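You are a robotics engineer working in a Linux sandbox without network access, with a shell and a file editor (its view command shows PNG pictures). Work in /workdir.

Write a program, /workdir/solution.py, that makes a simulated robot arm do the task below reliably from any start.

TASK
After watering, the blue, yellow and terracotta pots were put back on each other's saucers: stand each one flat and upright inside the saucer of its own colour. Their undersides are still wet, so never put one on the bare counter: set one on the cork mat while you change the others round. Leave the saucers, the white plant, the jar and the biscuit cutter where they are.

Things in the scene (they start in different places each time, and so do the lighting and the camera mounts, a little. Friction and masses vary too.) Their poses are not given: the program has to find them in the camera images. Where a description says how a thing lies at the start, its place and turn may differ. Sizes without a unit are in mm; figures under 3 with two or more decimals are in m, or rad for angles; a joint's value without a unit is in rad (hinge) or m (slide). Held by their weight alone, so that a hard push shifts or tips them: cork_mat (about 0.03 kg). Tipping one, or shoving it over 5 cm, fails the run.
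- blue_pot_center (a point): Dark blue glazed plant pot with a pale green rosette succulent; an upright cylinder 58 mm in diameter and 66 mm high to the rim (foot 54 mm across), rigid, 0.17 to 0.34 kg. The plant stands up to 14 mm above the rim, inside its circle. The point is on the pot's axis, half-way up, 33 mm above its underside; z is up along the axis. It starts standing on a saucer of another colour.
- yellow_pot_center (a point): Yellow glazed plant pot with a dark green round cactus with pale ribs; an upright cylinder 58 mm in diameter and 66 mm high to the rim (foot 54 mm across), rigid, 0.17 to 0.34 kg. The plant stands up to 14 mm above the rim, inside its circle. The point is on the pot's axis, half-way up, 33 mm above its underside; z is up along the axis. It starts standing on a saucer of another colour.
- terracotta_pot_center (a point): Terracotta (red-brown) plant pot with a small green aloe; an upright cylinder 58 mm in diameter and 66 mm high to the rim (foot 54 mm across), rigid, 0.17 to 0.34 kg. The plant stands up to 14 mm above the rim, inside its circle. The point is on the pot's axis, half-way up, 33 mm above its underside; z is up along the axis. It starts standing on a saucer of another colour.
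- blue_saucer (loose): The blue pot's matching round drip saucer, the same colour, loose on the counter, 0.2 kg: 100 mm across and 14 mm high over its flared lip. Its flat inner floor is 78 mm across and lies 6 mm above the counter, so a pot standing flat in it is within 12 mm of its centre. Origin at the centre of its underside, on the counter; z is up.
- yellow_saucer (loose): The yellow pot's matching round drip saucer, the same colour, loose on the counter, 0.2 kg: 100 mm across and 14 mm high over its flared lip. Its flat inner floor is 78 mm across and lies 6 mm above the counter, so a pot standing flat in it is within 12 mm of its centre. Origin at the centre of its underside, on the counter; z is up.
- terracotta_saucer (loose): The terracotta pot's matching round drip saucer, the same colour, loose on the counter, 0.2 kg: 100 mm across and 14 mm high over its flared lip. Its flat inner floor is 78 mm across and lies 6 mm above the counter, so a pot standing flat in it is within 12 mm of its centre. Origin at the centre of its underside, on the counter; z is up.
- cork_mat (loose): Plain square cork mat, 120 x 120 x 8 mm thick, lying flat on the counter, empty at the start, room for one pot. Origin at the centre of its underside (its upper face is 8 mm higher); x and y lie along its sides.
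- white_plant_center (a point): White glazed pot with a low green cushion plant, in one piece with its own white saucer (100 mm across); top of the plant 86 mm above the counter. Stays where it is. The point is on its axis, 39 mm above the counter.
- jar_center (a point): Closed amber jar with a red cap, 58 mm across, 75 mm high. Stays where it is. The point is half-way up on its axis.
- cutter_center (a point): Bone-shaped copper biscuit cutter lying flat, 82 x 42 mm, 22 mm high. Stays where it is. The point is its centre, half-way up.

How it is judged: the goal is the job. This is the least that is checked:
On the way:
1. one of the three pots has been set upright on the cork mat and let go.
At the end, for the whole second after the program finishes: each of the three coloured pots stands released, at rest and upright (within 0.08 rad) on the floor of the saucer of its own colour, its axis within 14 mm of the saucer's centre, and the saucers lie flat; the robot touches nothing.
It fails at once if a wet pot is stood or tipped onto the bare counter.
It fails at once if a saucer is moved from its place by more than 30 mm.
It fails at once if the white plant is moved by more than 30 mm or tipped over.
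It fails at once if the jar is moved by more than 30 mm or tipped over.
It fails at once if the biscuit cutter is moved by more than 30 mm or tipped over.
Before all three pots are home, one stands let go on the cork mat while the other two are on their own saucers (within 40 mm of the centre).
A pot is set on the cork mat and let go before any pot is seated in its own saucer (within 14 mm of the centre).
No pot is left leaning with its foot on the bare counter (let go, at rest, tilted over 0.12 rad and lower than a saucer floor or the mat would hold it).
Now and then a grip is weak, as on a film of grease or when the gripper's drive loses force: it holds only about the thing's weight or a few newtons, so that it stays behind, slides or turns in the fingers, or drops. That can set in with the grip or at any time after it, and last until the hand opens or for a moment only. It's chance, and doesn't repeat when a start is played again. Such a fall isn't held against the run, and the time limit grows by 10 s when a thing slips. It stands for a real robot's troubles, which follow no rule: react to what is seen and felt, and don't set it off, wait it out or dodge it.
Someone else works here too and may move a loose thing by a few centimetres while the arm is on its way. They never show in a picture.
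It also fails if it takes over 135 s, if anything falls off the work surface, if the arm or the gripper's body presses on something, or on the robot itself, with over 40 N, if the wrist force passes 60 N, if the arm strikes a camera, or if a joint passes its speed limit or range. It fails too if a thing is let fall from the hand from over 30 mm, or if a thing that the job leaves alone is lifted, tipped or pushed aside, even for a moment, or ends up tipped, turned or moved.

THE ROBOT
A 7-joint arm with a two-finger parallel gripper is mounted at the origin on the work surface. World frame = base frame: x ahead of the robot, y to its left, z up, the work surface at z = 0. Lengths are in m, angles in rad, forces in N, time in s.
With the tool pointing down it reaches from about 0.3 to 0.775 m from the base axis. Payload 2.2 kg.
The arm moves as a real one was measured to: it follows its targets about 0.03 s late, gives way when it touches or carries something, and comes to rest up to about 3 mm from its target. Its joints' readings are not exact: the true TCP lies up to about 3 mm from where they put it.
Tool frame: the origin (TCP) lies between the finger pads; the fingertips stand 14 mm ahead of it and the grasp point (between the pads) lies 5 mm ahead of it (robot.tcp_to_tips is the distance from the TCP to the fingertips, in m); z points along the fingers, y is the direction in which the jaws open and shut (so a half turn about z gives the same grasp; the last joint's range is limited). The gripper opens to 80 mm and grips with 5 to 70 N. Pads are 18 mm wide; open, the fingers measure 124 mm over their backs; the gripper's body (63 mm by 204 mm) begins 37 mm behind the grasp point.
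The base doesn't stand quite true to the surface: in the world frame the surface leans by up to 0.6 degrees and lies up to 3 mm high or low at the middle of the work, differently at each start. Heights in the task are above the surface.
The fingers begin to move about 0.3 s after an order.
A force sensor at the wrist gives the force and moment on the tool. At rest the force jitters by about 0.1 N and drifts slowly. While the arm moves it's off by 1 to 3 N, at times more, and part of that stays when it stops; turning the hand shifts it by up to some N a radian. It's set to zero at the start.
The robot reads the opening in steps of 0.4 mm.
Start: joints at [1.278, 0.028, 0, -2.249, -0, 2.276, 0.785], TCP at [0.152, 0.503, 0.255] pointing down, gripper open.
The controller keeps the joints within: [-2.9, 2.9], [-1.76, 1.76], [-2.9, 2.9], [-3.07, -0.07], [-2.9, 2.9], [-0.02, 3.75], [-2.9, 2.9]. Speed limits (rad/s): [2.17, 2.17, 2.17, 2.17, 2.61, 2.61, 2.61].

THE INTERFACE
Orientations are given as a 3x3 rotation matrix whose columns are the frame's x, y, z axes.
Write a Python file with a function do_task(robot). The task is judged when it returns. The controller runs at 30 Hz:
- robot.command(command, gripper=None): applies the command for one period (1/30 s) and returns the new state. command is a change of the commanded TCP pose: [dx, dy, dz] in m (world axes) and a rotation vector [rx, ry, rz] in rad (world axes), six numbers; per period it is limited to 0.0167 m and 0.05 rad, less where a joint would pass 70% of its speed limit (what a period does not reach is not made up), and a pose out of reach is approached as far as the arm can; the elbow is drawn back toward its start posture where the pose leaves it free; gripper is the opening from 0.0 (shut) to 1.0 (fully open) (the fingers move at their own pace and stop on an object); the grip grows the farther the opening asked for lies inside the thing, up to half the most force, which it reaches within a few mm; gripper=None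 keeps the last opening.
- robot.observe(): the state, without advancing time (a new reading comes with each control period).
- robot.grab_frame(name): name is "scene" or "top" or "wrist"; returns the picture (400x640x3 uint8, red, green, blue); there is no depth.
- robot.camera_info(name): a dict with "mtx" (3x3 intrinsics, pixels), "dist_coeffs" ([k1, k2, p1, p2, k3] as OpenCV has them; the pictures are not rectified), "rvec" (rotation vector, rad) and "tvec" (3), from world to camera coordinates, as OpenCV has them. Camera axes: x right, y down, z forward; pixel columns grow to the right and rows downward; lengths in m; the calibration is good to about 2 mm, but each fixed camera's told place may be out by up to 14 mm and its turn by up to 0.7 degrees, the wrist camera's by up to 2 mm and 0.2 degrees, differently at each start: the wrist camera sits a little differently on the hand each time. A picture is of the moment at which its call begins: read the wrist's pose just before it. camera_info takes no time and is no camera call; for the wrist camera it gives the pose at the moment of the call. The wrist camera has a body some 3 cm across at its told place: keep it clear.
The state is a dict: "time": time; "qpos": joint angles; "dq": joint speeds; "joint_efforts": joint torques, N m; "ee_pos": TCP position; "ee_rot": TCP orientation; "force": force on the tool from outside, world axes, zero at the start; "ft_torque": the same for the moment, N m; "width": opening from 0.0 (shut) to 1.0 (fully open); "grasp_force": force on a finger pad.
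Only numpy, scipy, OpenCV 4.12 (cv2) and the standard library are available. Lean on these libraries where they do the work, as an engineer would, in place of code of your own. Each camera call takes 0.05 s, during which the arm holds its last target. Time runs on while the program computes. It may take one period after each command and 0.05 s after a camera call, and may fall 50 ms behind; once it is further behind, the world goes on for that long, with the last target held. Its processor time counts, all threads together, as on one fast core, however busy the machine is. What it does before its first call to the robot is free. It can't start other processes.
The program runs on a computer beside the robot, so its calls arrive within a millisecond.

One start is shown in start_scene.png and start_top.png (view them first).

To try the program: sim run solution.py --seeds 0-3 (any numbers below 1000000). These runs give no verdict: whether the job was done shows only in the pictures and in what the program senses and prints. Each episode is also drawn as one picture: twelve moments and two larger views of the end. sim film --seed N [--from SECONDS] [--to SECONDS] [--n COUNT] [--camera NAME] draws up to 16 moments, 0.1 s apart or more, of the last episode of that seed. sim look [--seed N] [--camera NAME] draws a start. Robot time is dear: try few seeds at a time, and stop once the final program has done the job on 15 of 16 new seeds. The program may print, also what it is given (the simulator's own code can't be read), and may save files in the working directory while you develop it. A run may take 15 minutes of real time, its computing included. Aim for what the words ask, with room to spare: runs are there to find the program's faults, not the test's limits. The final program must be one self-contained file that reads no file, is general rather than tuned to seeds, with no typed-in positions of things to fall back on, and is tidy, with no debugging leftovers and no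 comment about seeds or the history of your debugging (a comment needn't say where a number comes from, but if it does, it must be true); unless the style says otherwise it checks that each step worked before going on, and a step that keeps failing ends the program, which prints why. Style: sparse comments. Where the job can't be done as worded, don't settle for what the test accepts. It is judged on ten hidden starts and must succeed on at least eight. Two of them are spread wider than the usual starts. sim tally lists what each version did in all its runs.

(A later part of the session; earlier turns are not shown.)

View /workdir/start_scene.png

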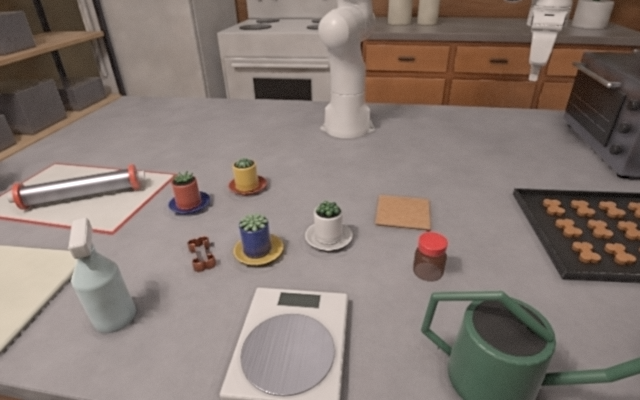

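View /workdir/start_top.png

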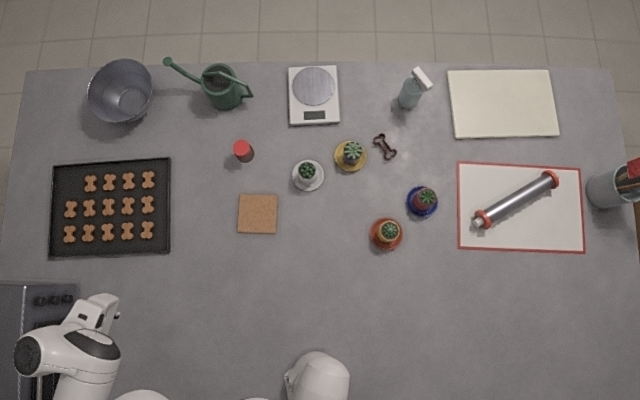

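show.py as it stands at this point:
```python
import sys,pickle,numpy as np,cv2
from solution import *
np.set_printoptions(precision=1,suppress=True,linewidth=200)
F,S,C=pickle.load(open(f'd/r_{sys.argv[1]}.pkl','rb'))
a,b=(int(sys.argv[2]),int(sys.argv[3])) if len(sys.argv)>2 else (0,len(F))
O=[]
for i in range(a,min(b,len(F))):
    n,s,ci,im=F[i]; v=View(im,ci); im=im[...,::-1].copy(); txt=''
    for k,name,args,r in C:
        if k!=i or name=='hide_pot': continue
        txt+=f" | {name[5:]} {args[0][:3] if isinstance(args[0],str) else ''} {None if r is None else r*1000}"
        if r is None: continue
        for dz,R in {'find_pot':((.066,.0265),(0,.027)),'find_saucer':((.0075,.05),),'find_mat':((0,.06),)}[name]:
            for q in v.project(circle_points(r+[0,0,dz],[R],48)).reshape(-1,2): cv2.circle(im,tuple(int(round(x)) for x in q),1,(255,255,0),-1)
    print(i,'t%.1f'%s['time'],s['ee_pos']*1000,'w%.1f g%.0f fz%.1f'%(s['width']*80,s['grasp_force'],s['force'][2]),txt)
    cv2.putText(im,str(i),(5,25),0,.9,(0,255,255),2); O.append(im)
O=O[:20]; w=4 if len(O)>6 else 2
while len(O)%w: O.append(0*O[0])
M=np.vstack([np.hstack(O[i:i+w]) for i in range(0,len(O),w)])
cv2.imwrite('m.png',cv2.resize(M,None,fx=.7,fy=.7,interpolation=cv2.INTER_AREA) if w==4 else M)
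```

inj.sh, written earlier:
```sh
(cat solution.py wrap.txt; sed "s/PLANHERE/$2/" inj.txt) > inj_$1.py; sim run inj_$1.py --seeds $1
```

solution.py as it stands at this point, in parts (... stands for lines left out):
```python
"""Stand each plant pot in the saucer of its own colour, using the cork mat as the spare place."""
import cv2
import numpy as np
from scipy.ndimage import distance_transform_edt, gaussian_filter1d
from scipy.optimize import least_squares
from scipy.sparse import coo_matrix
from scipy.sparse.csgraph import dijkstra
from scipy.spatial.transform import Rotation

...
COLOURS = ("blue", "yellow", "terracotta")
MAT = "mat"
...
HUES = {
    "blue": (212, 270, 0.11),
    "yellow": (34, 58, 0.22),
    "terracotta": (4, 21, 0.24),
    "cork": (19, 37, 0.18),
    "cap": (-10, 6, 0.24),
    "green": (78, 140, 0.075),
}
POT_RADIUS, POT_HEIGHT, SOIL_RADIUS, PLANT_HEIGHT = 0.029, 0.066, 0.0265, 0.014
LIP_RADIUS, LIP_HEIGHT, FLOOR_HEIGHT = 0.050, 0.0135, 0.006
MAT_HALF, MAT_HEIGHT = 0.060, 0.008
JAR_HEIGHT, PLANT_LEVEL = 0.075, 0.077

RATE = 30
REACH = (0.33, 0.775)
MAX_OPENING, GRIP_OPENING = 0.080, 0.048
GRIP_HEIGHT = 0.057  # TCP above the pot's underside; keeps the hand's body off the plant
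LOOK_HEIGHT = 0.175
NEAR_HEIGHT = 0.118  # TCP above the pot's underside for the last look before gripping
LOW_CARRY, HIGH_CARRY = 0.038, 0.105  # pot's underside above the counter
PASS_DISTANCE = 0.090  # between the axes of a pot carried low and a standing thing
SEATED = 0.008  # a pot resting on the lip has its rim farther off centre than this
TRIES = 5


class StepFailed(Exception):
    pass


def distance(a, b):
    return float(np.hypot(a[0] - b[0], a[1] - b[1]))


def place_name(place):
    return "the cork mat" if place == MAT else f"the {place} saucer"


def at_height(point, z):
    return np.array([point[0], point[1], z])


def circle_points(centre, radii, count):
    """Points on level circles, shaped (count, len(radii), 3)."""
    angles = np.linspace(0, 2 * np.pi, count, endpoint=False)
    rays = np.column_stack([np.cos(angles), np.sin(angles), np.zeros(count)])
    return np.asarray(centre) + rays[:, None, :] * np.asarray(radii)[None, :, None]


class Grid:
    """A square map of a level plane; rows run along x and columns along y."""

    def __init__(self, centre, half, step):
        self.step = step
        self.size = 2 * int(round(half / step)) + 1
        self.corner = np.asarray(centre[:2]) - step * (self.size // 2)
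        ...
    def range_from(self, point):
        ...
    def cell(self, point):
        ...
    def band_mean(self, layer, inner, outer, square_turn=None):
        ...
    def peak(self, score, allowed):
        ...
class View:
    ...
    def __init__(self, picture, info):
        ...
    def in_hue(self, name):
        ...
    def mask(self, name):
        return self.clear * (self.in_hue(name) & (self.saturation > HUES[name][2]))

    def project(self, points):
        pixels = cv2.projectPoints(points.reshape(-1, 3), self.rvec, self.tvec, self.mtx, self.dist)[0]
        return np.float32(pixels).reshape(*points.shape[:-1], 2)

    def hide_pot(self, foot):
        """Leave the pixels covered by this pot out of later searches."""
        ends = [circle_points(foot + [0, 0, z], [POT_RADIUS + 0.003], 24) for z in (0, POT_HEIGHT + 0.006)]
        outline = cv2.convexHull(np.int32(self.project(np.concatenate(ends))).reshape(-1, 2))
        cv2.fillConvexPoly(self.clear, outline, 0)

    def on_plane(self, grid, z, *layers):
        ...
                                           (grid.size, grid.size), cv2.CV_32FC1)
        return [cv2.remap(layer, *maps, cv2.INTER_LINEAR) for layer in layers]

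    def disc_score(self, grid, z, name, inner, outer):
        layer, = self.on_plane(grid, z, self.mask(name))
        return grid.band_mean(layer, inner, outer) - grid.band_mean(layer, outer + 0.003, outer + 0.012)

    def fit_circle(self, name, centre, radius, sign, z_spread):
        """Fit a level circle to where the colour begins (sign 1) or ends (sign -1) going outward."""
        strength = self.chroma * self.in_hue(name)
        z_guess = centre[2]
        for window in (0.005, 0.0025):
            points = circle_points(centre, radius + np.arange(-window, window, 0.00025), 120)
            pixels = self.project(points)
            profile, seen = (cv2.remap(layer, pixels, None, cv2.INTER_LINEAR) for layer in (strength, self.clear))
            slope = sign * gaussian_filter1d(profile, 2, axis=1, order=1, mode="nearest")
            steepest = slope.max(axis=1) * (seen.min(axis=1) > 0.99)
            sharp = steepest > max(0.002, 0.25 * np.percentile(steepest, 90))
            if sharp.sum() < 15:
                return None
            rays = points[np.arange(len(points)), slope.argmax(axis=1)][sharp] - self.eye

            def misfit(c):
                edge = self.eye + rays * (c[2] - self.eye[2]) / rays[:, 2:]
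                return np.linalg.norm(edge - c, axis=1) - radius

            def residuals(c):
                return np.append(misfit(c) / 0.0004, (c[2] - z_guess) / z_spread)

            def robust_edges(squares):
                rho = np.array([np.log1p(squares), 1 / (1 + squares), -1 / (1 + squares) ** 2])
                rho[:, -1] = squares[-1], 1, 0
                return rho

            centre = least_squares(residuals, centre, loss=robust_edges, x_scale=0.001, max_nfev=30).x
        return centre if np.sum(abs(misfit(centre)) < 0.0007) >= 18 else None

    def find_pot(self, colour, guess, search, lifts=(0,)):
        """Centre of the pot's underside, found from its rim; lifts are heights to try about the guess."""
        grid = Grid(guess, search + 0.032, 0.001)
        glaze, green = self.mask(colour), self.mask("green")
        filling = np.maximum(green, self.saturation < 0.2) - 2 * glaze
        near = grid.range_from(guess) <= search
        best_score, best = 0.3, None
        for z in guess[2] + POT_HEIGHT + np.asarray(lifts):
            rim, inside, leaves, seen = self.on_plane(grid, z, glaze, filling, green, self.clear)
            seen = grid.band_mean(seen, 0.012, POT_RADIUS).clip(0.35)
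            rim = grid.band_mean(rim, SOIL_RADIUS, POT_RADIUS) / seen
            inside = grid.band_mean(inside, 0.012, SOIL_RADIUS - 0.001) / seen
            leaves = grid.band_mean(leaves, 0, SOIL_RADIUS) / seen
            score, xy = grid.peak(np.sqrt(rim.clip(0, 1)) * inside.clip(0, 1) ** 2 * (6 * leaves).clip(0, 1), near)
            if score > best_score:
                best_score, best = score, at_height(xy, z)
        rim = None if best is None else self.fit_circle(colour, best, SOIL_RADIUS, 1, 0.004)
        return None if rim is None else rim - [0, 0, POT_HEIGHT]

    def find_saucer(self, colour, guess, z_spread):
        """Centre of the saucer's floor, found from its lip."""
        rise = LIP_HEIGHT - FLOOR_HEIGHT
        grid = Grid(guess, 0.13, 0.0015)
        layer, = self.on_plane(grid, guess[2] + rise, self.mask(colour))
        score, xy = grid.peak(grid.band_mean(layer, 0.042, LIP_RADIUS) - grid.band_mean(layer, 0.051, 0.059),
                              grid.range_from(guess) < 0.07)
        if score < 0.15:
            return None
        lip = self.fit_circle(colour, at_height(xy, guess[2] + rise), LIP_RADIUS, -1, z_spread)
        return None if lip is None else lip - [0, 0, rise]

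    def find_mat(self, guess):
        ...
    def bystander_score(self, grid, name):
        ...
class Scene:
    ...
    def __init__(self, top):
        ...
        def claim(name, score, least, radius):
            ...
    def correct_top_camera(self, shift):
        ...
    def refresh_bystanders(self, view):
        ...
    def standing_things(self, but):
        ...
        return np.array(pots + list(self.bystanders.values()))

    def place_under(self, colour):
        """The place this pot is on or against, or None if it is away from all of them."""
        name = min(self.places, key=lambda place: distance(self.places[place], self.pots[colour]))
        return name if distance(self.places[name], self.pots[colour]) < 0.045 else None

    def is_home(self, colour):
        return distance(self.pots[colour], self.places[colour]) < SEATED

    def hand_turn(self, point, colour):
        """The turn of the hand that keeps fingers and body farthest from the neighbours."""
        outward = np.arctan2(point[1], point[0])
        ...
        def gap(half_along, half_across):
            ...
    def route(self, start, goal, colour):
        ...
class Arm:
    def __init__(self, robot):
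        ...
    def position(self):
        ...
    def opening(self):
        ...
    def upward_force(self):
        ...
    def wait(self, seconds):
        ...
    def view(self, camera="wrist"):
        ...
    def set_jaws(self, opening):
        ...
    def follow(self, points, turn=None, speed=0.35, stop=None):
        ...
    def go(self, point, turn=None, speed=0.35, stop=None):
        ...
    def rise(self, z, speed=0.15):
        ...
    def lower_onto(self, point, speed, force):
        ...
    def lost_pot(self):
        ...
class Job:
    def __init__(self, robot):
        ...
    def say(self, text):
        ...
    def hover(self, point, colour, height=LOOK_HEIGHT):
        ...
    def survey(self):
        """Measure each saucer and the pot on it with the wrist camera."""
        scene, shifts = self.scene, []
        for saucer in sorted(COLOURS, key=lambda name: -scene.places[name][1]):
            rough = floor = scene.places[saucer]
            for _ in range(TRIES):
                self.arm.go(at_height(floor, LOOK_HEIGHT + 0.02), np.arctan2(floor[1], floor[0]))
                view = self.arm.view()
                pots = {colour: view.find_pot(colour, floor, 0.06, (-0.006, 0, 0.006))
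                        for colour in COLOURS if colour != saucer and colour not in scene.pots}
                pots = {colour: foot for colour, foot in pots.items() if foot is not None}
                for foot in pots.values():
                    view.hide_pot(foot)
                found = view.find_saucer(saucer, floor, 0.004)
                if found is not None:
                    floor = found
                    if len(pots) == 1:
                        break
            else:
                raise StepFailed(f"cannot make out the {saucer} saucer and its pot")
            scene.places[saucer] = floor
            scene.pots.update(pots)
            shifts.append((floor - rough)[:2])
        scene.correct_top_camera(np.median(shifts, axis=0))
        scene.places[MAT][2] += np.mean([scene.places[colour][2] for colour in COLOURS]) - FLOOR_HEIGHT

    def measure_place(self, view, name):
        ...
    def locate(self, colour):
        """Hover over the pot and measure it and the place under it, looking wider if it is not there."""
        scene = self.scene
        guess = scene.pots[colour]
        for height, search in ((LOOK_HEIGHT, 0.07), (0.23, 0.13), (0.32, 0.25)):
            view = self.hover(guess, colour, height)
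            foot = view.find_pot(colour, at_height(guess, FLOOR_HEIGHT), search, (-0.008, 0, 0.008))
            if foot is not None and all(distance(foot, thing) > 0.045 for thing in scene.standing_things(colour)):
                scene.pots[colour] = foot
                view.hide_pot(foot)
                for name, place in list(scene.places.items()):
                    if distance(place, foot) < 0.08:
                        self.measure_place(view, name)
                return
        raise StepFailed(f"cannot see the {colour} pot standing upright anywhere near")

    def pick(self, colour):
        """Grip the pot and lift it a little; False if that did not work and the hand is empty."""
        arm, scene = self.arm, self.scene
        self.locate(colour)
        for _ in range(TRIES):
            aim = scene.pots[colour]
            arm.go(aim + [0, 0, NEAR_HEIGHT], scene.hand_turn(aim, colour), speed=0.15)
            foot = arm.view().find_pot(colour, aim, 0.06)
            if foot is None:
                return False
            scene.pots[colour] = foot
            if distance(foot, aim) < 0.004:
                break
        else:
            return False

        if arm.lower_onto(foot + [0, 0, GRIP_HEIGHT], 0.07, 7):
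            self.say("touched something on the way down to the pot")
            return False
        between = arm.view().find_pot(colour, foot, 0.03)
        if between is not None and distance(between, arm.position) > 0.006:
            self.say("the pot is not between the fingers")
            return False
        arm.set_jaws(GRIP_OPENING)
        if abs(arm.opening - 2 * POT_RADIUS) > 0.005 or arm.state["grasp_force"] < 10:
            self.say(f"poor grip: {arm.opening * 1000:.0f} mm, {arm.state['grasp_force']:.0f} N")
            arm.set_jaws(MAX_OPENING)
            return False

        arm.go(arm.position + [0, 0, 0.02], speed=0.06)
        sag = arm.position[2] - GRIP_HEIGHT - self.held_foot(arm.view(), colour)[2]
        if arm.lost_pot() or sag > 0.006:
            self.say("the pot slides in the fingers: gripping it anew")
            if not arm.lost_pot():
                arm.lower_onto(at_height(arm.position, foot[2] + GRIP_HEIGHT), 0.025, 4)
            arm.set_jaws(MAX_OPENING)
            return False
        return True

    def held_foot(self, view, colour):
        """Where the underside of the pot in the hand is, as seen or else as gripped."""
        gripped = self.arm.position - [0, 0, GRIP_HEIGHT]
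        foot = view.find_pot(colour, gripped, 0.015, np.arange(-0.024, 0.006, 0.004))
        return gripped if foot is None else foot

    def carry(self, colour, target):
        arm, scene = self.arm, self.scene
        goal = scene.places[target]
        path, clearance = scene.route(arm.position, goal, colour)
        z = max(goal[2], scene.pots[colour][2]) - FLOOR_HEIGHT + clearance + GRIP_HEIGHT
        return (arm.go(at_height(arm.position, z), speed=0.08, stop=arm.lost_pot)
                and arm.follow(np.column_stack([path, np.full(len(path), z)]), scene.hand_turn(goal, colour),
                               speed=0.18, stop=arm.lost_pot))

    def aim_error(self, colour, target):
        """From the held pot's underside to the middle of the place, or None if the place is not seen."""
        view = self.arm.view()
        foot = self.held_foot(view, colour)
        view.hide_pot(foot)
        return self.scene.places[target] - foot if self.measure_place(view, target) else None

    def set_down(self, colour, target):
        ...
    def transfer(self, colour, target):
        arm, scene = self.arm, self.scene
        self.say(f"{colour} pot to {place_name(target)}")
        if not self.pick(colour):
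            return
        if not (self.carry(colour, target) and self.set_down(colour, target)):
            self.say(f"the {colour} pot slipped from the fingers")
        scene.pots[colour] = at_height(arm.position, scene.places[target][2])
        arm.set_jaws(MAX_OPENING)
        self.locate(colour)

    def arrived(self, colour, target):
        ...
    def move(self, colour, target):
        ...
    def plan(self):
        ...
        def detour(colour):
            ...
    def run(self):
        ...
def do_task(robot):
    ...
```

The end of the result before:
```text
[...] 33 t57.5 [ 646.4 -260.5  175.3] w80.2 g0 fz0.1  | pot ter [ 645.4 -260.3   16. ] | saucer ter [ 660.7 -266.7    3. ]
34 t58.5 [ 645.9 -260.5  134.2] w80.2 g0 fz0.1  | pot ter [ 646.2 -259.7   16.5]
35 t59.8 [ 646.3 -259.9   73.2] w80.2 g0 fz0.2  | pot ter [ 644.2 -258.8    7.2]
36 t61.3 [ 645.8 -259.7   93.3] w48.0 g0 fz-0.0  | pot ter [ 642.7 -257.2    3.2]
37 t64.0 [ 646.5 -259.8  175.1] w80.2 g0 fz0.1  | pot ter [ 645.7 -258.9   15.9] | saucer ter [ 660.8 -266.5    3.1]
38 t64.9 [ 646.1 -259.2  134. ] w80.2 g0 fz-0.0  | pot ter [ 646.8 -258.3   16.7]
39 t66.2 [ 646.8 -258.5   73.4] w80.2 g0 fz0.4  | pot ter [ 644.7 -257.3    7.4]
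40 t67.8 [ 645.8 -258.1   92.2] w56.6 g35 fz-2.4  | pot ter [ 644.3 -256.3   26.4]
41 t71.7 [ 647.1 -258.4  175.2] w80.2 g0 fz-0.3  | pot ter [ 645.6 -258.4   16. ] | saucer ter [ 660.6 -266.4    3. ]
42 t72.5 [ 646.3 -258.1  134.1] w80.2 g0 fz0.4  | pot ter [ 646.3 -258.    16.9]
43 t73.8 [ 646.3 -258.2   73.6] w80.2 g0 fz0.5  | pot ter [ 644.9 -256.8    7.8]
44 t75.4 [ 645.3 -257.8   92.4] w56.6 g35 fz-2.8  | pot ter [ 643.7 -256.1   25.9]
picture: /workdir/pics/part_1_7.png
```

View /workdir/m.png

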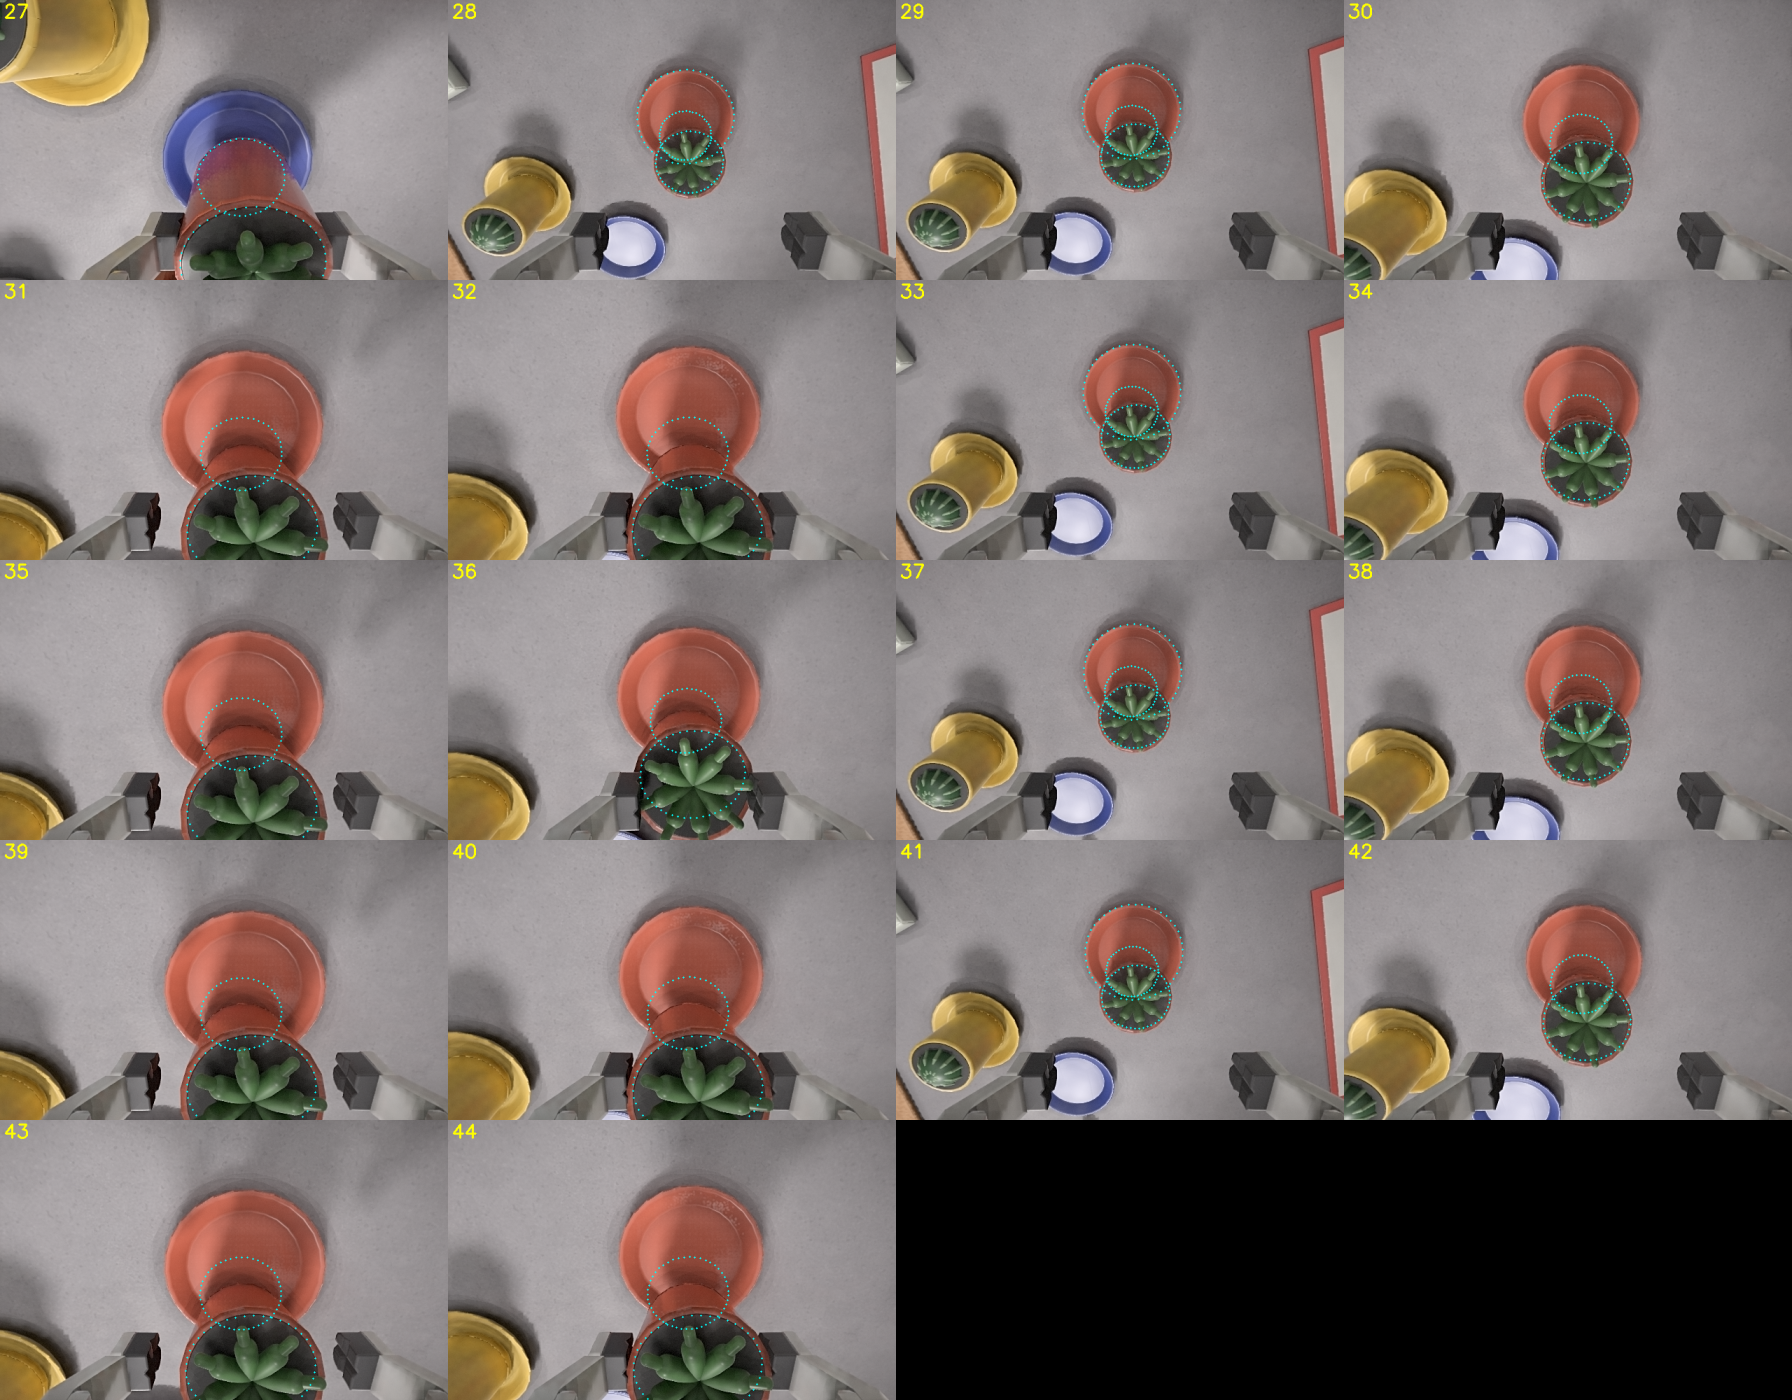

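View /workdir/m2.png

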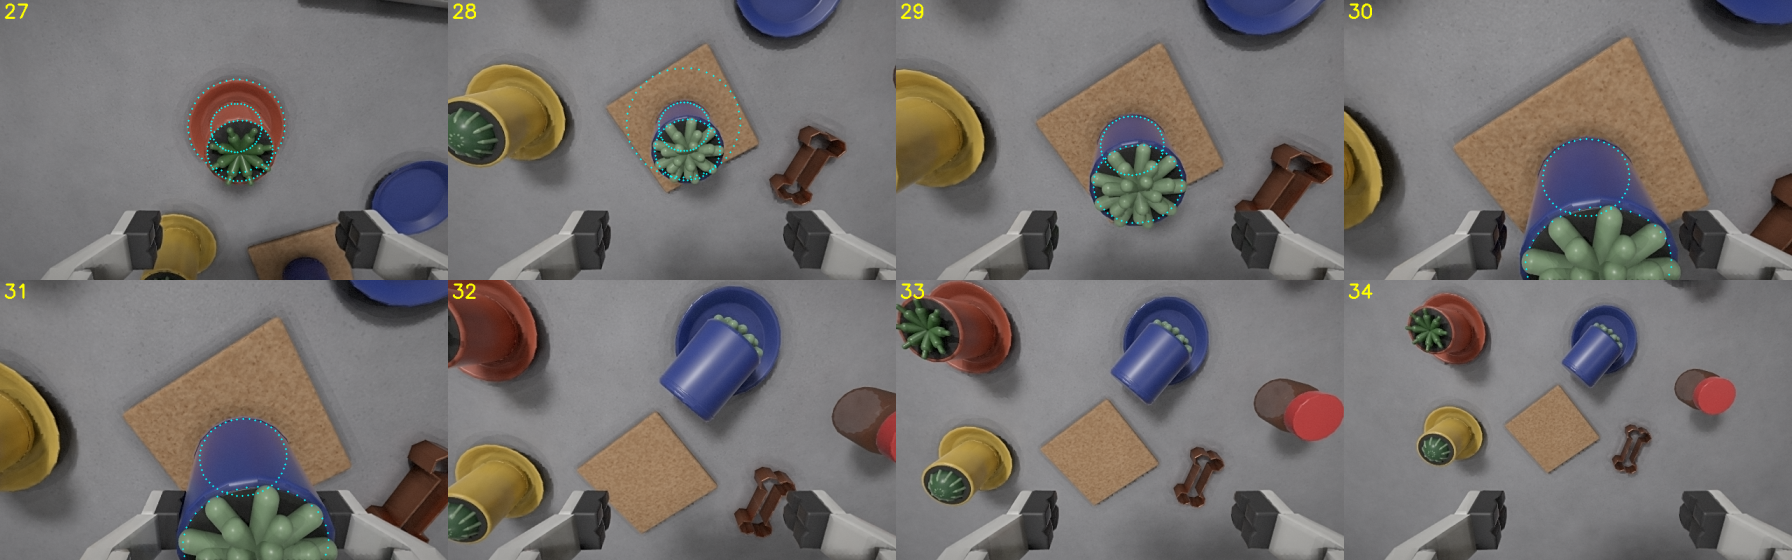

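```bash
cd /workdir; python3 - <<'E'
s=open('solution.py').read()
def rep(a,b):
    global s
    assert s.count(a)==1,a
    s=s.replace(a,b)
rep("LOW_CARRY, HIGH_CARRY = 0.038","LOW_CARRY, HIGH_CARRY = 0.034")
rep("speed=0.18, stop","speed=0.15, stop")
rep('''    def is_home(self''','''    def counter_level(self, point):
        floors = [self.places[colour] for colour in COLOURS]
        weights = [1 / (distance(floor, point) + 0.02) ** 2 for floor in floors]
        return np.average([floor[2] for floor in floors], weights=weights) - FLOOR_HEIGHT

    def support_level(self, colour):
        place = self.place_under(colour)
        return self.counter_level(self.pots[colour]) if place is None else self.places[place][2]

    def is_home(self''')
rep('''        scene.places[MAT][2] += np.mean([scene.places[colour][2] for colour in COLOURS]) - FLOOR_HEIGHT
''','''        scene.places[MAT][2] += scene.counter_level(scene.places[MAT])
''')
a=s.index("    def pick("); b=s.index("    def carry(")
s=s[:a]+'''    def note_pot(self, colour, foot):
        """Record a pot's position. A leaning rim gives a false height, so what it stands on bounds that."""
        self.scene.pots[colour] = foot
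        level = self.scene.support_level(colour)
        self.scene.pots[colour] = at_height(foot, np.clip(foot[2], level - 0.002, level + 0.005))

    def line_up(self, colour):
        """Bring the open hand just above the pot and confirm from there that it is centred."""
        arm, scene = self.arm, self.scene
        self.locate(colour)
        for _ in range(TRIES):
            aim = scene.pots[colour]
            arm.go(aim + [0, 0, NEAR_HEIGHT], scene.hand_turn(aim, colour), speed=0.15)
            foot = arm.view().find_pot(colour, aim, 0.06, (-0.005, 0, 0.005))
            if foot is None:
                break
            self.note_pot(colour, foot)
            if distance(foot, aim) < 0.004:
                return True
        self.say("cannot line up over the pot")
        return False

    def grip(self, colour):
        """Grip the pot and lift it a little; False if that did not work and the hand is empty."""
        arm = self.arm
        grip_point = self.scene.pots[colour] + [0, 0, GRIP_HEIGHT]
        if arm.lower_onto(grip_point, 0.07, 7):
            self.say("touched something on the way down to the pot")
            return False
        before = self.foot_in_hand(arm.view(), colour) - arm.position
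        if np.hypot(*before[:2]) > 0.007:
            self.say("the pot is not between the fingers")
            return False
        arm.set_jaws(GRIP_OPENING)
        if abs(arm.opening - 2 * POT_RADIUS) > 0.005 or arm.state["grasp_force"] < 10:
            self.say(f"poor grip: {arm.opening * 1000:.0f} mm, {arm.state['grasp_force']:.0f} N")
            arm.set_jaws(MAX_OPENING)
            return False

        arm.go(arm.position + [0, 0, 0.02], speed=0.06)
        after = self.foot_in_hand(arm.view(), colour) - arm.position
        if arm.lost_pot() or after[2] < before[2] - 0.007:
            self.say("the pot slides in the fingers: gripping it anew")
            if not arm.lost_pot():
                arm.lower_onto(grip_point, 0.025, 4)
            arm.set_jaws(MAX_OPENING)
            return False
        return True

    def foot_in_hand(self, view, colour):
        """Where the underside of the pot between the fingers is, as seen or else as aimed for."""
        nominal = self.arm.position - [0, 0, GRIP_HEIGHT]
        foot = view.find_pot(colour, nominal, 0.015, np.arange(-0.024, 0.01, 0.004))
        return nominal if foot is None else foot

'''+s[b:]
rep("foot = self.held_foot(view, colour)","foot = self.foot_in_hand(view, colour)")
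rep("        if not self.pick(colour):","        if not (self.line_up(colour) and self.grip(colour)):")
rep('''                scene.pots[colour] = foot
                view.hide_pot(foot)
                for name, place in list(scene.places.items()):
                    if distance(place, foot) < 0.08:
                        self.measure_place(view, name)
                return
''','''                view.hide_pot(foot)
                for name, place in list(scene.places.items()):
                    if distance(place, foot) < 0.08:
                        self.measure_place(view, name)
                self.note_pot(colour, foot)
                return
''')
rep("z = max(goal[2], scene.pots[colour][2]) - FLOOR_HEIGHT + clearance + GRIP_HEIGHT","z = max(scene.counter_level(goal), scene.counter_level(arm.position)) + clearance + GRIP_HEIGHT")
open('solution.py','w').write(s)
E
bash inj.sh 1 "{0:('time',.6,57.6,300),2:('start',.03,58.5,3),3:('goal',.098,59,4),6:('lower',.035,59,4)}" > o1 & 
bash inj.sh 3 "{0:('goal',.09,59,4),3:('start',.1,59,4),5:('lower',.035,59,4)}" > o2; wait; cat o1 o2
```

```text
seed 1: ran (78.04 s, 2.52 s of it while the program computed)
  peaks (forces smoothed over 0.04 s; joint_speed as a share of its limit): {'wrist_N': 5.07, 'joint_speed': 0.57}
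  printed:
       6.1 s  blue pot to the cork mat
       INJECT ('time', 0.6, 57.6, 300) 10.5
      11.4 s  the pot slides in the fingers: gripping it anew
      13.5 s  blue pot to the cork mat
      26.8 s  yellow pot to the yellow saucer
       INJECT ('start', 0.03, 58.5, 3) 33.8
      34.3 s  the yellow pot slipped from the fingers
      37.0 s  yellow pot to the yellow saucer
       INJECT ('goal', 0.098, 59, 4) 40.4
      48.1 s  terracotta pot to the terracotta saucer
      60.1 s  blue pot to the blue saucer
      76.5 s  all pots are home; off centre by blue 1.3 mm, yellow 1.8 mm, terracotta 2.1 mm
    log de9f22a0
seed 1 drawn, picture: /workdir/pics/film_19_1.png
1 run
seed 3: ran (84.94 s, 2.98 s of it while the program computed)
  peaks (forces smoothed over 0.04 s; joint_speed as a share of its limit): {'wrist_N': 5.78, 'joint_speed': 0.42}; upsets: ['cork_mat was moved 25 mm at 4.1 s']
  printed:
       6.6 s  terracotta pot to the cork mat
       INJECT ('goal', 0.09, 59, 4) 14.9
      15.4 s  the terracotta pot slipped from the fingers
      18.2 s  terracotta pot to the cork mat
      29.6 s  blue pot to the blue saucer
      46.9 s  yellow pot to the yellow saucer
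       INJECT ('start', 0.1, 59, 4) 55.0
      55.6 s  the yellow pot slipped from the fingers
      58.3 s  yellow pot to the yellow saucer
      61.5 s  touched something on the way down to the pot
      61.5 s  yellow pot to the yellow saucer
      65.8 s  the pot is not between the fingers
      65.8 s  yellow pot to the yellow saucer
      70.2 s  the pot is not between the fingers
      70.2 s  yellow pot to the yellow saucer
    Stopped: the yellow pot is not on the yellow saucer after 5 tries
    log 6ffb69b4
seed 3 drawn, picture: /workdir/pics/film_18_3.png
1 run
```

```bash
cd /workdir; python3 show.py de9f22a0 19 32 | cut -c1-170; python3 show.py 6ffb69b4 30 100 | cut -c1-170
```

View /workdir/m.png

```text
19 t32.6 [ 663.7 -260.1   80.6] w56.9 g35 fz-3.1  | pot yel [ 664.6 -259.4   25.1]
20 t37.0 [ 662.4 -151.4  175.2] w80.2 g0 fz0.2  | pot yel [ 655.7 -150.    -3.5]
21 t37.9 [ 656.1 -150.1  174.6] w80.2 g0 fz0.1  | pot yel [ 655.9 -149.9   -3.5]
22 t38.9 [ 655.7 -149.8  114.5] w80.2 g0 fz-0.1  | pot yel [ 656.5 -149.5   -0.9]
23 t40.2 [ 656.6 -149.5   56.1] w80.2 g0 fz0.5  | pot yel [ 657.  -149.     0.3]
24 t41.8 [ 655.2 -149.2   74.6] w56.9 g35 fz-3.1  | pot yel [ 655.8 -148.4   18.8]
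25 t43.5 [647.3 -67.2  88.1] w56.9 g35 fz-3.1  | pot yel [647.6 -66.2  32.3] | saucer yel [646.6 -65.2   3.8]
26 t44.3 [646.5 -66.   73.8] w56.9 g35 fz-2.9  | pot yel [646.8 -65.   18. ] | saucer yel [646.5 -65.1   4. ]
27 t45.2 [645.  -66.   62.1] w56.9 g35 fz3.2  | pot yel [645.4 -65.    6.3] | saucer yel [646.5 -65.    4.1]
28 t48.1 [645.3 -66.  175.5] w80.2 g0 fz0.3  | pot yel [644.9 -66.2   3. ] | saucer yel [646.7 -66.    3.2]
29 t49.4 [ 530.6 -139.   174.7] w80.2 g0 fz0.2  | pot ter [ 530.1 -138.5    2.3] | saucer blu [ 534.1 -136.6    2.5]
30 t50.4 [ 530.5 -138.6  120.3] w80.2 g0 fz0.3  | pot ter [ 530.9 -138.2    5.3]
31 t51.6 [ 530.8 -138.2   62.2] w80.2 g0 fz0.3  | pot ter [ 531.5 -137.8    7. ]
30 t59.3 [422.1 353.1 174.5] w80.2 g0 fz0.0  | pot yel [421.7 353.    1.2] | saucer yel [407.6 363.4   0.7]
31 t60.3 [421.5 353.1 119.1] w80.2 g0 fz-0.6  | pot yel [418.9 352.4  -3.4]
32 t63.5 [419.  352.6 175.5] w80.2 g0 fz-0.2  | pot yel [421.9 352.9   1.5] | saucer yel [407.6 363.5   0.7]
33 t64.5 [422.2 353.4 118.8] w80.2 g0 fz-0.2  | pot yel [421.6 354.8   8.6]
34 t65.8 [421.6 354.6  62.8] w80.2 g0 fz0.3  | pot yel [405.8 346.2 -15.3]
35 t67.9 [421.7 355.  175.4] w80.2 g0 fz-0.2  | pot yel [421.6 352.7   1.6] | saucer yel [407.6 363.4   0.7]
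36 t68.8 [421.7 353.1 119. ] w80.2 g0 fz-0.4  | pot yel [418.6 352.2  -3.8]
37 t70.2 [418.7 351.7  56.4] w80.2 g0 fz0.2  | pot yel [407.3 347.8 -12.2]
38 t72.4 [418.7 352.4 175.4] w80.2 g0 fz-0.1  | pot yel [421.8 353.6   0.8] | saucer yel [407.6 363.4   0.7]
39 t73.3 [421.7 354.4 118.2] w80.2 g0 fz0.0  | pot yel [417.8 352.1  -5.6]
40 t74.0 [418.2 351.5 116.8] w80.2 g0 fz-0.2  | pot yel [418.3 352.6  -4.8]
41 t75.3 [418.2 352.4  56.3] w80.2 g0 fz-0.2  | pot yel [414.3 352.7  -0.4]
42 t76.9 [417.4 351.9  75. ] w59.6 g33 fz-3.4  | pot yel [410.5 353.8  15.6]
43 t78.3 [407.7 363.6  85.8] w59.6 g33 fz-3.1  | pot yel [407.1 370.6  38.7] | saucer yel [407.5 363.9   1.5]
44 t79.0 [408.4 357.4  85.2] w59.6 g33 fz-3.1  | pot yel [407.9 364.8  38.4] | saucer yel [407.3 364.    1.4]
45 t79.9 [407.5 356.9  61.6] w59.6 g33 fz-3.4  | pot yel [408.2 365.9  17.7] | saucer yel [407.1 364.1   1.8]
46 t80.5 [406.5 355.9  56. ] w59.6 g32 fz1.3  | pot yel [405.9 363.2   8.9] | saucer yel [407.1 364.1   2. ]
47 t83.4 [406.8 355.8 175.4] w80.2 g0 fz-0.5  | pot yel [416.2 358.    1.7] | saucer yel [407.8 363.7   0.8]
```

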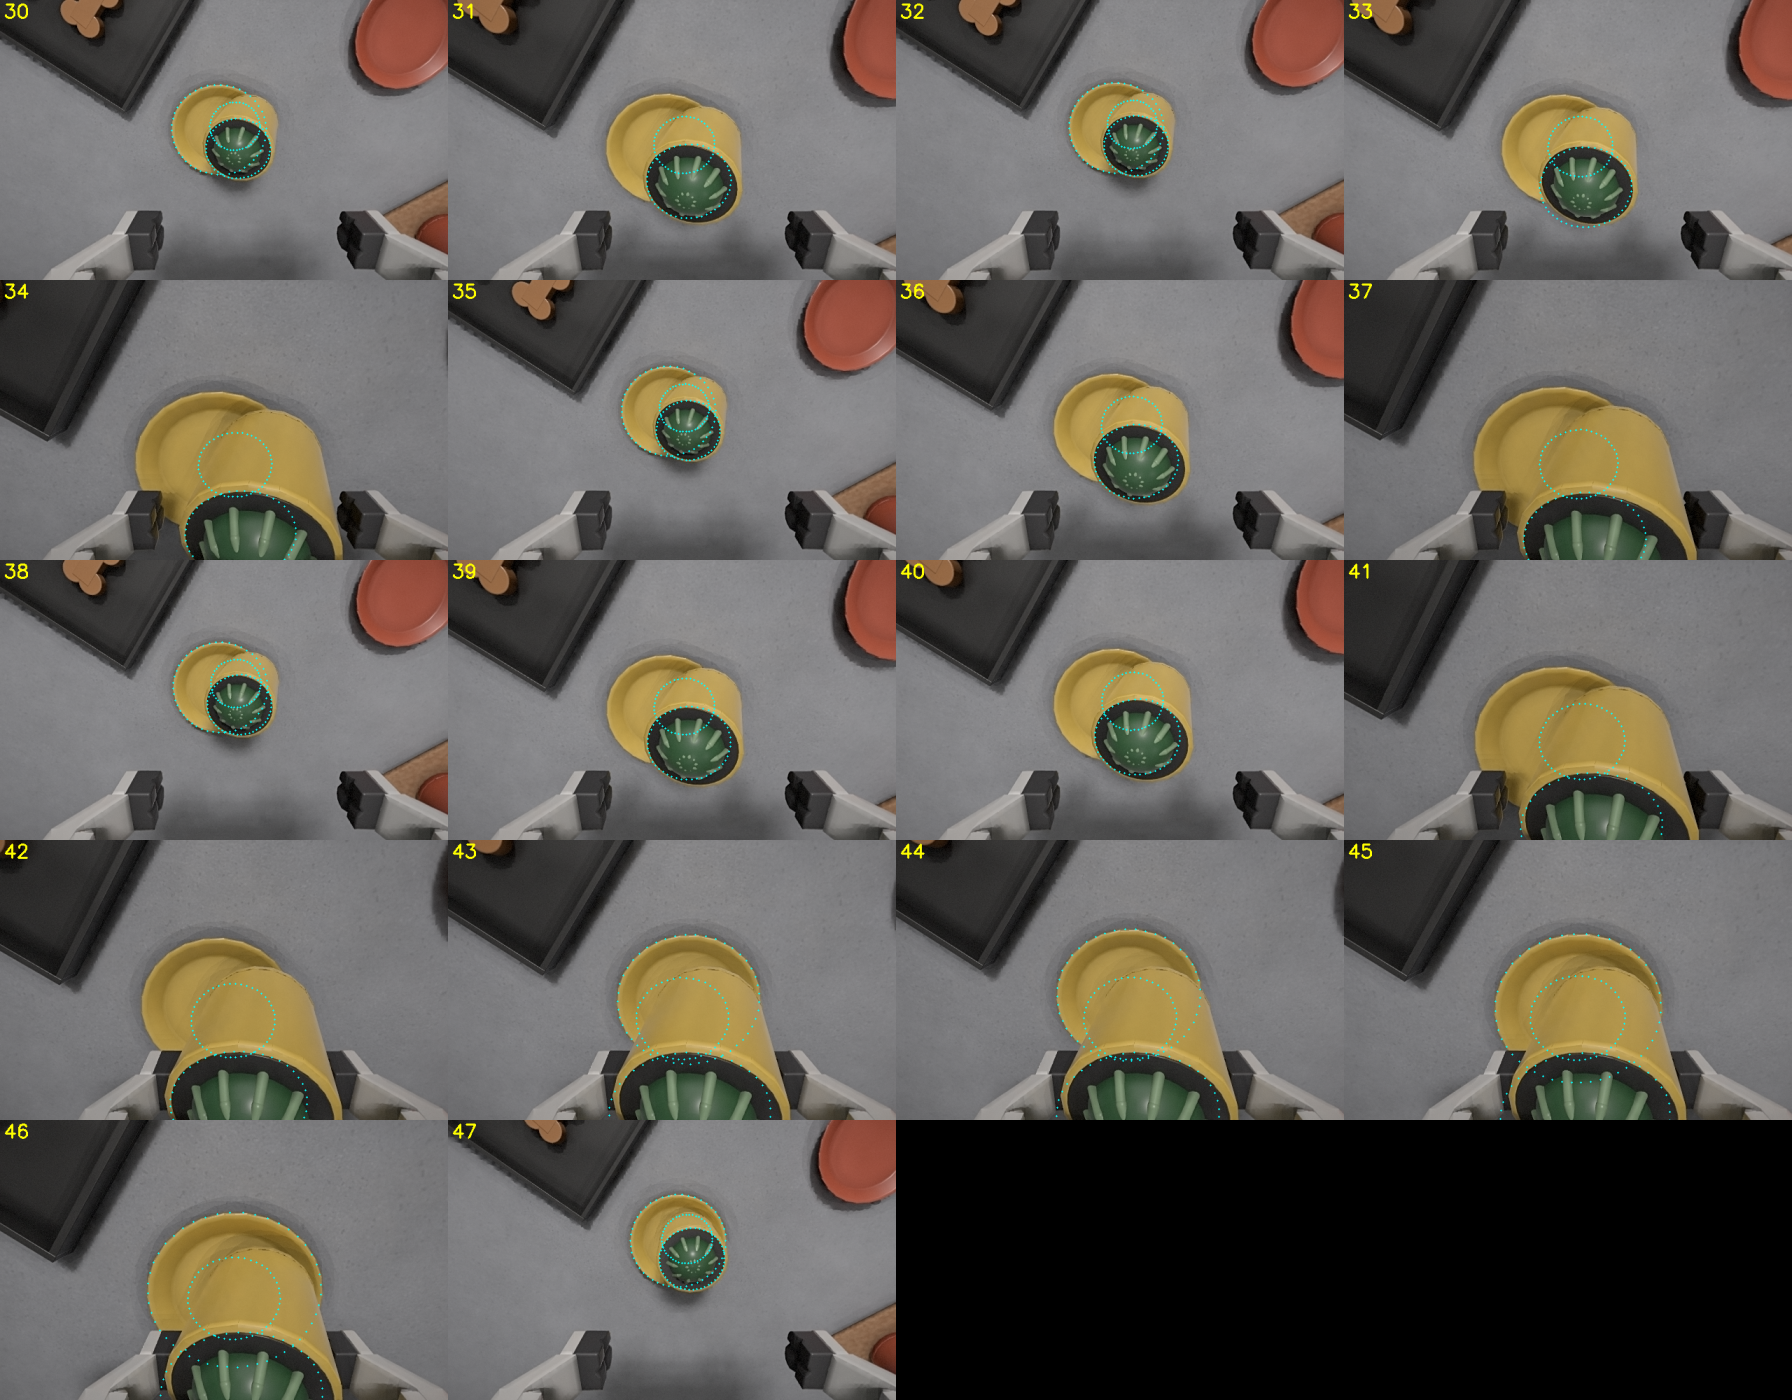

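```bash
cd /workdir; cp solution.py v3.py; python3 - <<'E'
s=open('solution.py').read()
def rep(a,b):
    global s
    assert s.count(a)==1,a
    s=s.replace(a,b)
def between(a,b,new):
    global s
    i=s.index(a); j=s.index(b,i); s=s[:i]+new+s[j:]
rep('import cv2\n','from typing import NamedTuple\n\nimport cv2\n')
rep('TRIES = 5\n','TRIES = 6\nUP = np.array([0.0, 0.0, 1.0])\n')
rep('def distance(a, b)','''class Pot(NamedTuple):
    foot: np.ndarray  # centre of the underside
    axis: np.ndarray = UP

    def at(self, height):
        return self.foot + height * self.axis

    @property
    def lean(self):
        return np.arccos(self.axis[2])


def distance(a, b)''')
between('def circle_points','class Grid','''def tilt_to(axis):
    """The rotation vector that takes the vertical to this axis."""
    return np.cross(UP, axis) / np.sinc(np.arccos(min(axis[2], 1)) / np.pi)


def circle_points(centre, axis, radii, count):
    """Points on circles about the axis, shaped (count, len(radii), 3)."""
    angles = np.linspace(0, 2 * np.pi, count, endpoint=False)
    rays = Rotation.from_rotvec(tilt_to(axis)).apply(np.column_stack([np.cos(angles), np.sin(angles), 0 * angles]))
    return centre + rays[:, None, :] * np.asarray(radii)[None, :, None]


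''')
between('    def hide_pot','        outline','''    def hide_pot(self, pot):
        """Leave the pixels covered by this pot out of later searches."""
        ends = [circle_points(pot.at(h), pot.axis, [POT_RADIUS + 0.003], 24) for h in (0, POT_HEIGHT + 0.006)]
''')
between('    def fit_circle','    def find_pot','''    def fit_circle(self, name, centre, radius, sign, z_spread, tilt_spread=1e-4):
        """Centre and axis of the circle where the colour begins (sign 1) or ends (sign -1) going outward."""
        strength = self.chroma * self.in_hue(name)
        prior = fit = np.r_[centre, 0, 0]
        spread = np.array([z_spread, tilt_spread, tilt_spread])

        def axis(p):
            return np.r_[p[3:], 1] / np.linalg.norm(np.r_[p[3:], 1])

        def misfit(p, rays):
            edge = self.eye + rays * ((p[:3] - self.eye) @ axis(p) / (rays @ axis(p)))[:, None]
            return np.linalg.norm(edge - p[:3], axis=1) - radius

        def residuals(p, rays, scale):
            errors = misfit(p, rays) / scale
            cauchy = np.sign(errors) * np.sqrt(np.log1p(errors ** 2))
            return np.r_[cauchy * scale / 0.0004, (p - prior)[2:] / spread]

        for window, scale in ((0.006, 0.001), (0.0035, 0.0006), (0.002, 0.0004)):
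            points = circle_points(fit[:3], axis(fit), radius + np.arange(-window, window, 0.00025), 120)
            pixels = self.project(points)
            profile, seen = (cv2.remap(layer, pixels, None, cv2.INTER_LINEAR) for layer in (strength, self.clear))
            slope = sign * gaussian_filter1d(profile, 2, axis=1, order=1, mode="nearest")
            steepest = slope.max(axis=1) * (seen.min(axis=1) > 0.99)
            sharp = steepest > max(0.002, 0.25 * np.percentile(steepest, 90))
            if sharp.sum() < 15:
                return None
            rays = points[np.arange(len(points)), slope.argmax(axis=1)][sharp] - self.eye
            fit = least_squares(residuals, fit, args=(rays, scale), x_scale=[1, 1, 1, 30, 30], ftol=1e-4).x
        return (fit[:3], axis(fit)) if np.sum(abs(misfit(fit, rays)) < 0.0007) >= 18 else None

''')
rep('''"""Centre of the pot's underside, found from its rim; lifts are heights to try about the guess."""''','''"""The pot, found from its rim; lifts are heights to try about the guessed foot."""''')
between('        rim = None if best is None','    def find_saucer','''        if best is None:
            return None
        for tilt_spread in (0.08, 1e-4):
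            rim = self.fit_circle(colour, best, SOIL_RADIUS, 1, 0.004, tilt_spread)
            pot = rim and Pot(rim[0] - POT_HEIGHT * rim[1], rim[1])
            if pot and pot.lean > LEANING:
                break
        return pot

''')
rep("TRIES = 6","LEANING = 0.08  # a smaller measured lean is taken for noise\nTRIES = 6")
rep("return None if lip is None else lip - [0, 0, rise]","return None if lip is None else lip[0] - [0, 0, rise]")
open('solution.py','w').write(s)
E
cat > t5.py <<'E'
import glob,pickle,numpy as np,cv2,sys,time
from multiprocessing import Pool
import solution
from solution import *
solution.LEANING=0
np.set_printoptions(precision=1,suppress=True,linewidth=200)
def one(f):
    F,St,C=pickle.load(open(f,'rb')); out=[]
    for k,n,a,r in C:
        if n!='find_pot' or r is None: continue
        v=View(F[k][3],F[k][2]); t=time.process_time(); p=v.find_pot(*a); t=time.process_time()-t
        z=F[k][1]['ee_pos'][2]; d=z-r[2]
        out.append((f[4:12],k,a[0],'hand' if d<.09 else 'near' if d<.14 else 'far',p,r,t))
    return out
R=sum(Pool(4).map(one,sorted(glob.glob('d/r_*.pkl'))),[])
lean=lambda r:(r[0]=='6ffb69b4' and 29<=r[1]<47) or (r[0]=='9ad8eb06' and r[1]>=28)
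for r in R:
    if lean(r) or r[4] is None: print(r[:4],r[4] and (r[4].foot*1000,r[4].at(.066)*1000,np.degrees(r[4].axis[:2])))
for c in COLOURS:
    for m in ('hand','near','far'):
        Q=[r for r in R if r[2]==c and r[3]==m and not lean(r) and r[4] and r[0]!='2bfad814']
        print(c,m,len(Q),np.percentile([np.degrees(r[4].lean) for r in Q],[50,90,99,100]),'t',round(np.mean([r[6] for r in Q]),3))
E
python3 t5.py
```

```text
('6ffb69b4', 29, 'yellow', 'far') (array([437. , 348.3,   8.7]), array([422.5, 355. ,  72.7]), array([-12.6,   5.8]))
('6ffb69b4', 30, 'yellow', 'far') (array([437. , 348.5,   8.7]), array([422.6, 355.1,  72.8]), array([-12.5,   5.7]))
('6ffb69b4', 31, 'yellow', 'near') (array([437.5, 348.3,  10.7]), array([422.5, 355.6,  74.5]), array([-13.1,   6.4]))
('6ffb69b4', 32, 'yellow', 'far') (array([437. , 348.8,   8.9]), array([422.5, 355.3,  72.9]), array([-12.6,   5.7]))
('6ffb69b4', 33, 'yellow', 'near') (array([437.3, 348.2,  10.5]), array([422.4, 355.6,  74.4]), array([-13. ,   6.4]))
('6ffb69b4', 34, 'yellow', 'hand') (array([436.1, 348.3,  10.7]), array([422. , 355.6,  74.8]), array([-12.2,   6.3]))
('6ffb69b4', 35, 'yellow', 'far') (array([436.8, 348.5,   8.6]), array([422.5, 355.1,  72.7]), array([-12.4,   5.8]))
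('6ffb69b4', 36, 'yellow', 'near') (array([437.2, 348.3,  10.5]), array([422.4, 355.6,  74.4]), array([-12.8,   6.4]))
('6ffb69b4', 37, 'yellow', 'hand') (array([435.7, 349.2,  10.5]), array([421.9, 355.8,  74.7]), array([-12. ,   5.7]))
('6ffb69b4', 38, 'yellow', 'far') (array([436.8, 348.9,   8.8]), array([422.5, 355.4,  72.9]), array([-12.4,   5.6]))
('6ffb69b4', 39, 'yellow', 'near') (array([437.1, 348.5,  10.4]), array([422.4, 355.7,  74.3]), array([-12.8,   6.3]))
('6ffb69b4', 40, 'yellow', 'near') (array([437. , 348.6,  10.5]), array([422.3, 355.8,  74.4]), array([-12.7,   6.2]))
('6ffb69b4', 41, 'yellow', 'hand') (array([435.4, 349.8,  10.4]), array([421.8, 356. ,  74.6]), array([-11.9,   5.4]))
('6ffb69b4', 42, 'yellow', 'hand') (array([430.2, 352.3,  28.3]), array([419. , 358. ,  93.1]), array([-9.7,  5. ]))
('6ffb69b4', 43, 'yellow', 'hand') (array([420.4, 364.6,  39.1]), array([409. , 369.6, 104. ]), array([-9.8,  4.4]))
('6ffb69b4', 44, 'yellow', 'hand') (array([421.2, 358.2,  38.7]), array([409.7, 363.6, 103.4]), array([-9.9,  4.7]))
('6ffb69b4', 45, 'yellow', 'hand') (array([420.4, 357.9,  15.1]), array([408.9, 363.1,  79.8]), array([-10. ,   4.5]))
('6ffb69b4', 46, 'yellow', 'hand') (array([419.2, 356.8,   9.3]), array([407.9, 362. ,  74.1]), array([-9.8,  4.5]))
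('9ad8eb06', 28, 'terracotta', 'far') (array([ 627.8, -256.6,   10.2]), array([ 642.6, -260.4,   74.4]), array([12.8, -3.3]))
('9ad8eb06', 29, 'terracotta', 'far') (array([ 628.1, -256.8,   10.1]), array([ 642.8, -260.3,   74.4]), array([12.7, -3. ]))
('9ad8eb06', 30, 'terracotta', 'near') (array([ 625.9, -256.3,   11.9]), array([ 643. , -259.8,   75.5]), array([14.8, -3. ]))
('9ad8eb06', 31, 'terracotta', 'hand') (array([ 625.7, -255.2,   13.4]), array([ 643.5, -259.4,   76.8]), array([15.5, -3.7]))
('9ad8eb06', 32, 'terracotta', 'hand') (array([ 625.6, -254. ,   32. ]), array([ 643. , -258. ,   95.6]), array([15.1, -3.5]))
('9ad8eb06', 33, 'terracotta', 'far') (array([ 628.4, -254.9,   10.2]), array([ 642.7, -259.6,   74.4]), array([12.5, -4.1]))
('9ad8eb06', 34, 'terracotta', 'near') (array([ 625.8, -255.1,   12.1]), array([ 643.1, -259.1,   75.7]), array([15. , -3.5]))
('9ad8eb06', 35, 'terracotta', 'hand') (array([ 625.3, -253.9,   13.4]), array([ 643.4, -258.6,   76.6]), array([15.7, -4.1]))
('9ad8eb06', 36, 'terracotta', 'near') (array([ 626.2, -251.6,   12.8]), array([ 643.8, -257.3,   76.1]), array([15.3, -4.9]))
('9ad8eb06', 37, 'terracotta', 'far') (array([ 629.2, -252.3,   10. ]), array([ 643.3, -258. ,   74.2]), array([12.2, -5. ]))
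('9ad8eb06', 38, 'terracotta', 'near') (array([ 628. , -252.8,   11.4]), array([ 643.5, -257.6,   75.4]), array([13.5, -4.2]))
('9ad8eb06', 39, 'terracotta', 'hand') (array([ 628.2, -252.3,   12.8]), array([ 644.1, -257.2,   76.7]), array([13.8, -4.2]))
('9ad8eb06', 40, 'terracotta', 'hand') (array([ 627.5, -251.3,   31.6]), array([ 643.5, -256.1,   95.5]), array([13.8, -4.2]))
('9ad8eb06', 41, 'terracotta', 'far') (array([ 629.7, -251.6,    9.9]), array([ 643.1, -257.6,   74.3]), array([11.6, -5.2]))
('9ad8eb06', 42, 'terracotta', 'near') (array([ 626.7, -251.5,   11.6]), array([ 643.3, -257.1,   75.2]), array([14.4, -4.9]))
('9ad8eb06', 43, 'terracotta', 'hand') (array([ 627.1, -251.3,   13.1]), array([ 643.9, -256.7,   76.7]), array([14.6, -4.6]))
('9ad8eb06', 44, 'terracotta', 'hand') (array([ 626.5, -250.8,   32. ]), array([ 643.2, -256. ,   95.6]), array([14.4, -4.5]))
blue hand 130 [0.9 2.5 5.1 5.4] t 0.178
blue near 28 [0.8 1.3 1.5 1.5] t 0.074
blue far 76 [1.  1.8 2.6 2.7] t 0.148
yellow hand 87 [0.6 1.  1.2 1.3] t 0.179
yellow near 19 [0.6 1.2 1.3 1.3] t 0.073
yellow far 66 [1.1 1.5 1.9 1.9] t 0.146
terracotta hand 112 [0.7 1.4 2.  2.1] t 0.173
terracotta near 24 [0.6 1.4 2.2 2.3] t 0.068
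terracotta far 72 [0.8 1.3 2.1 2.4] t 0.145
```

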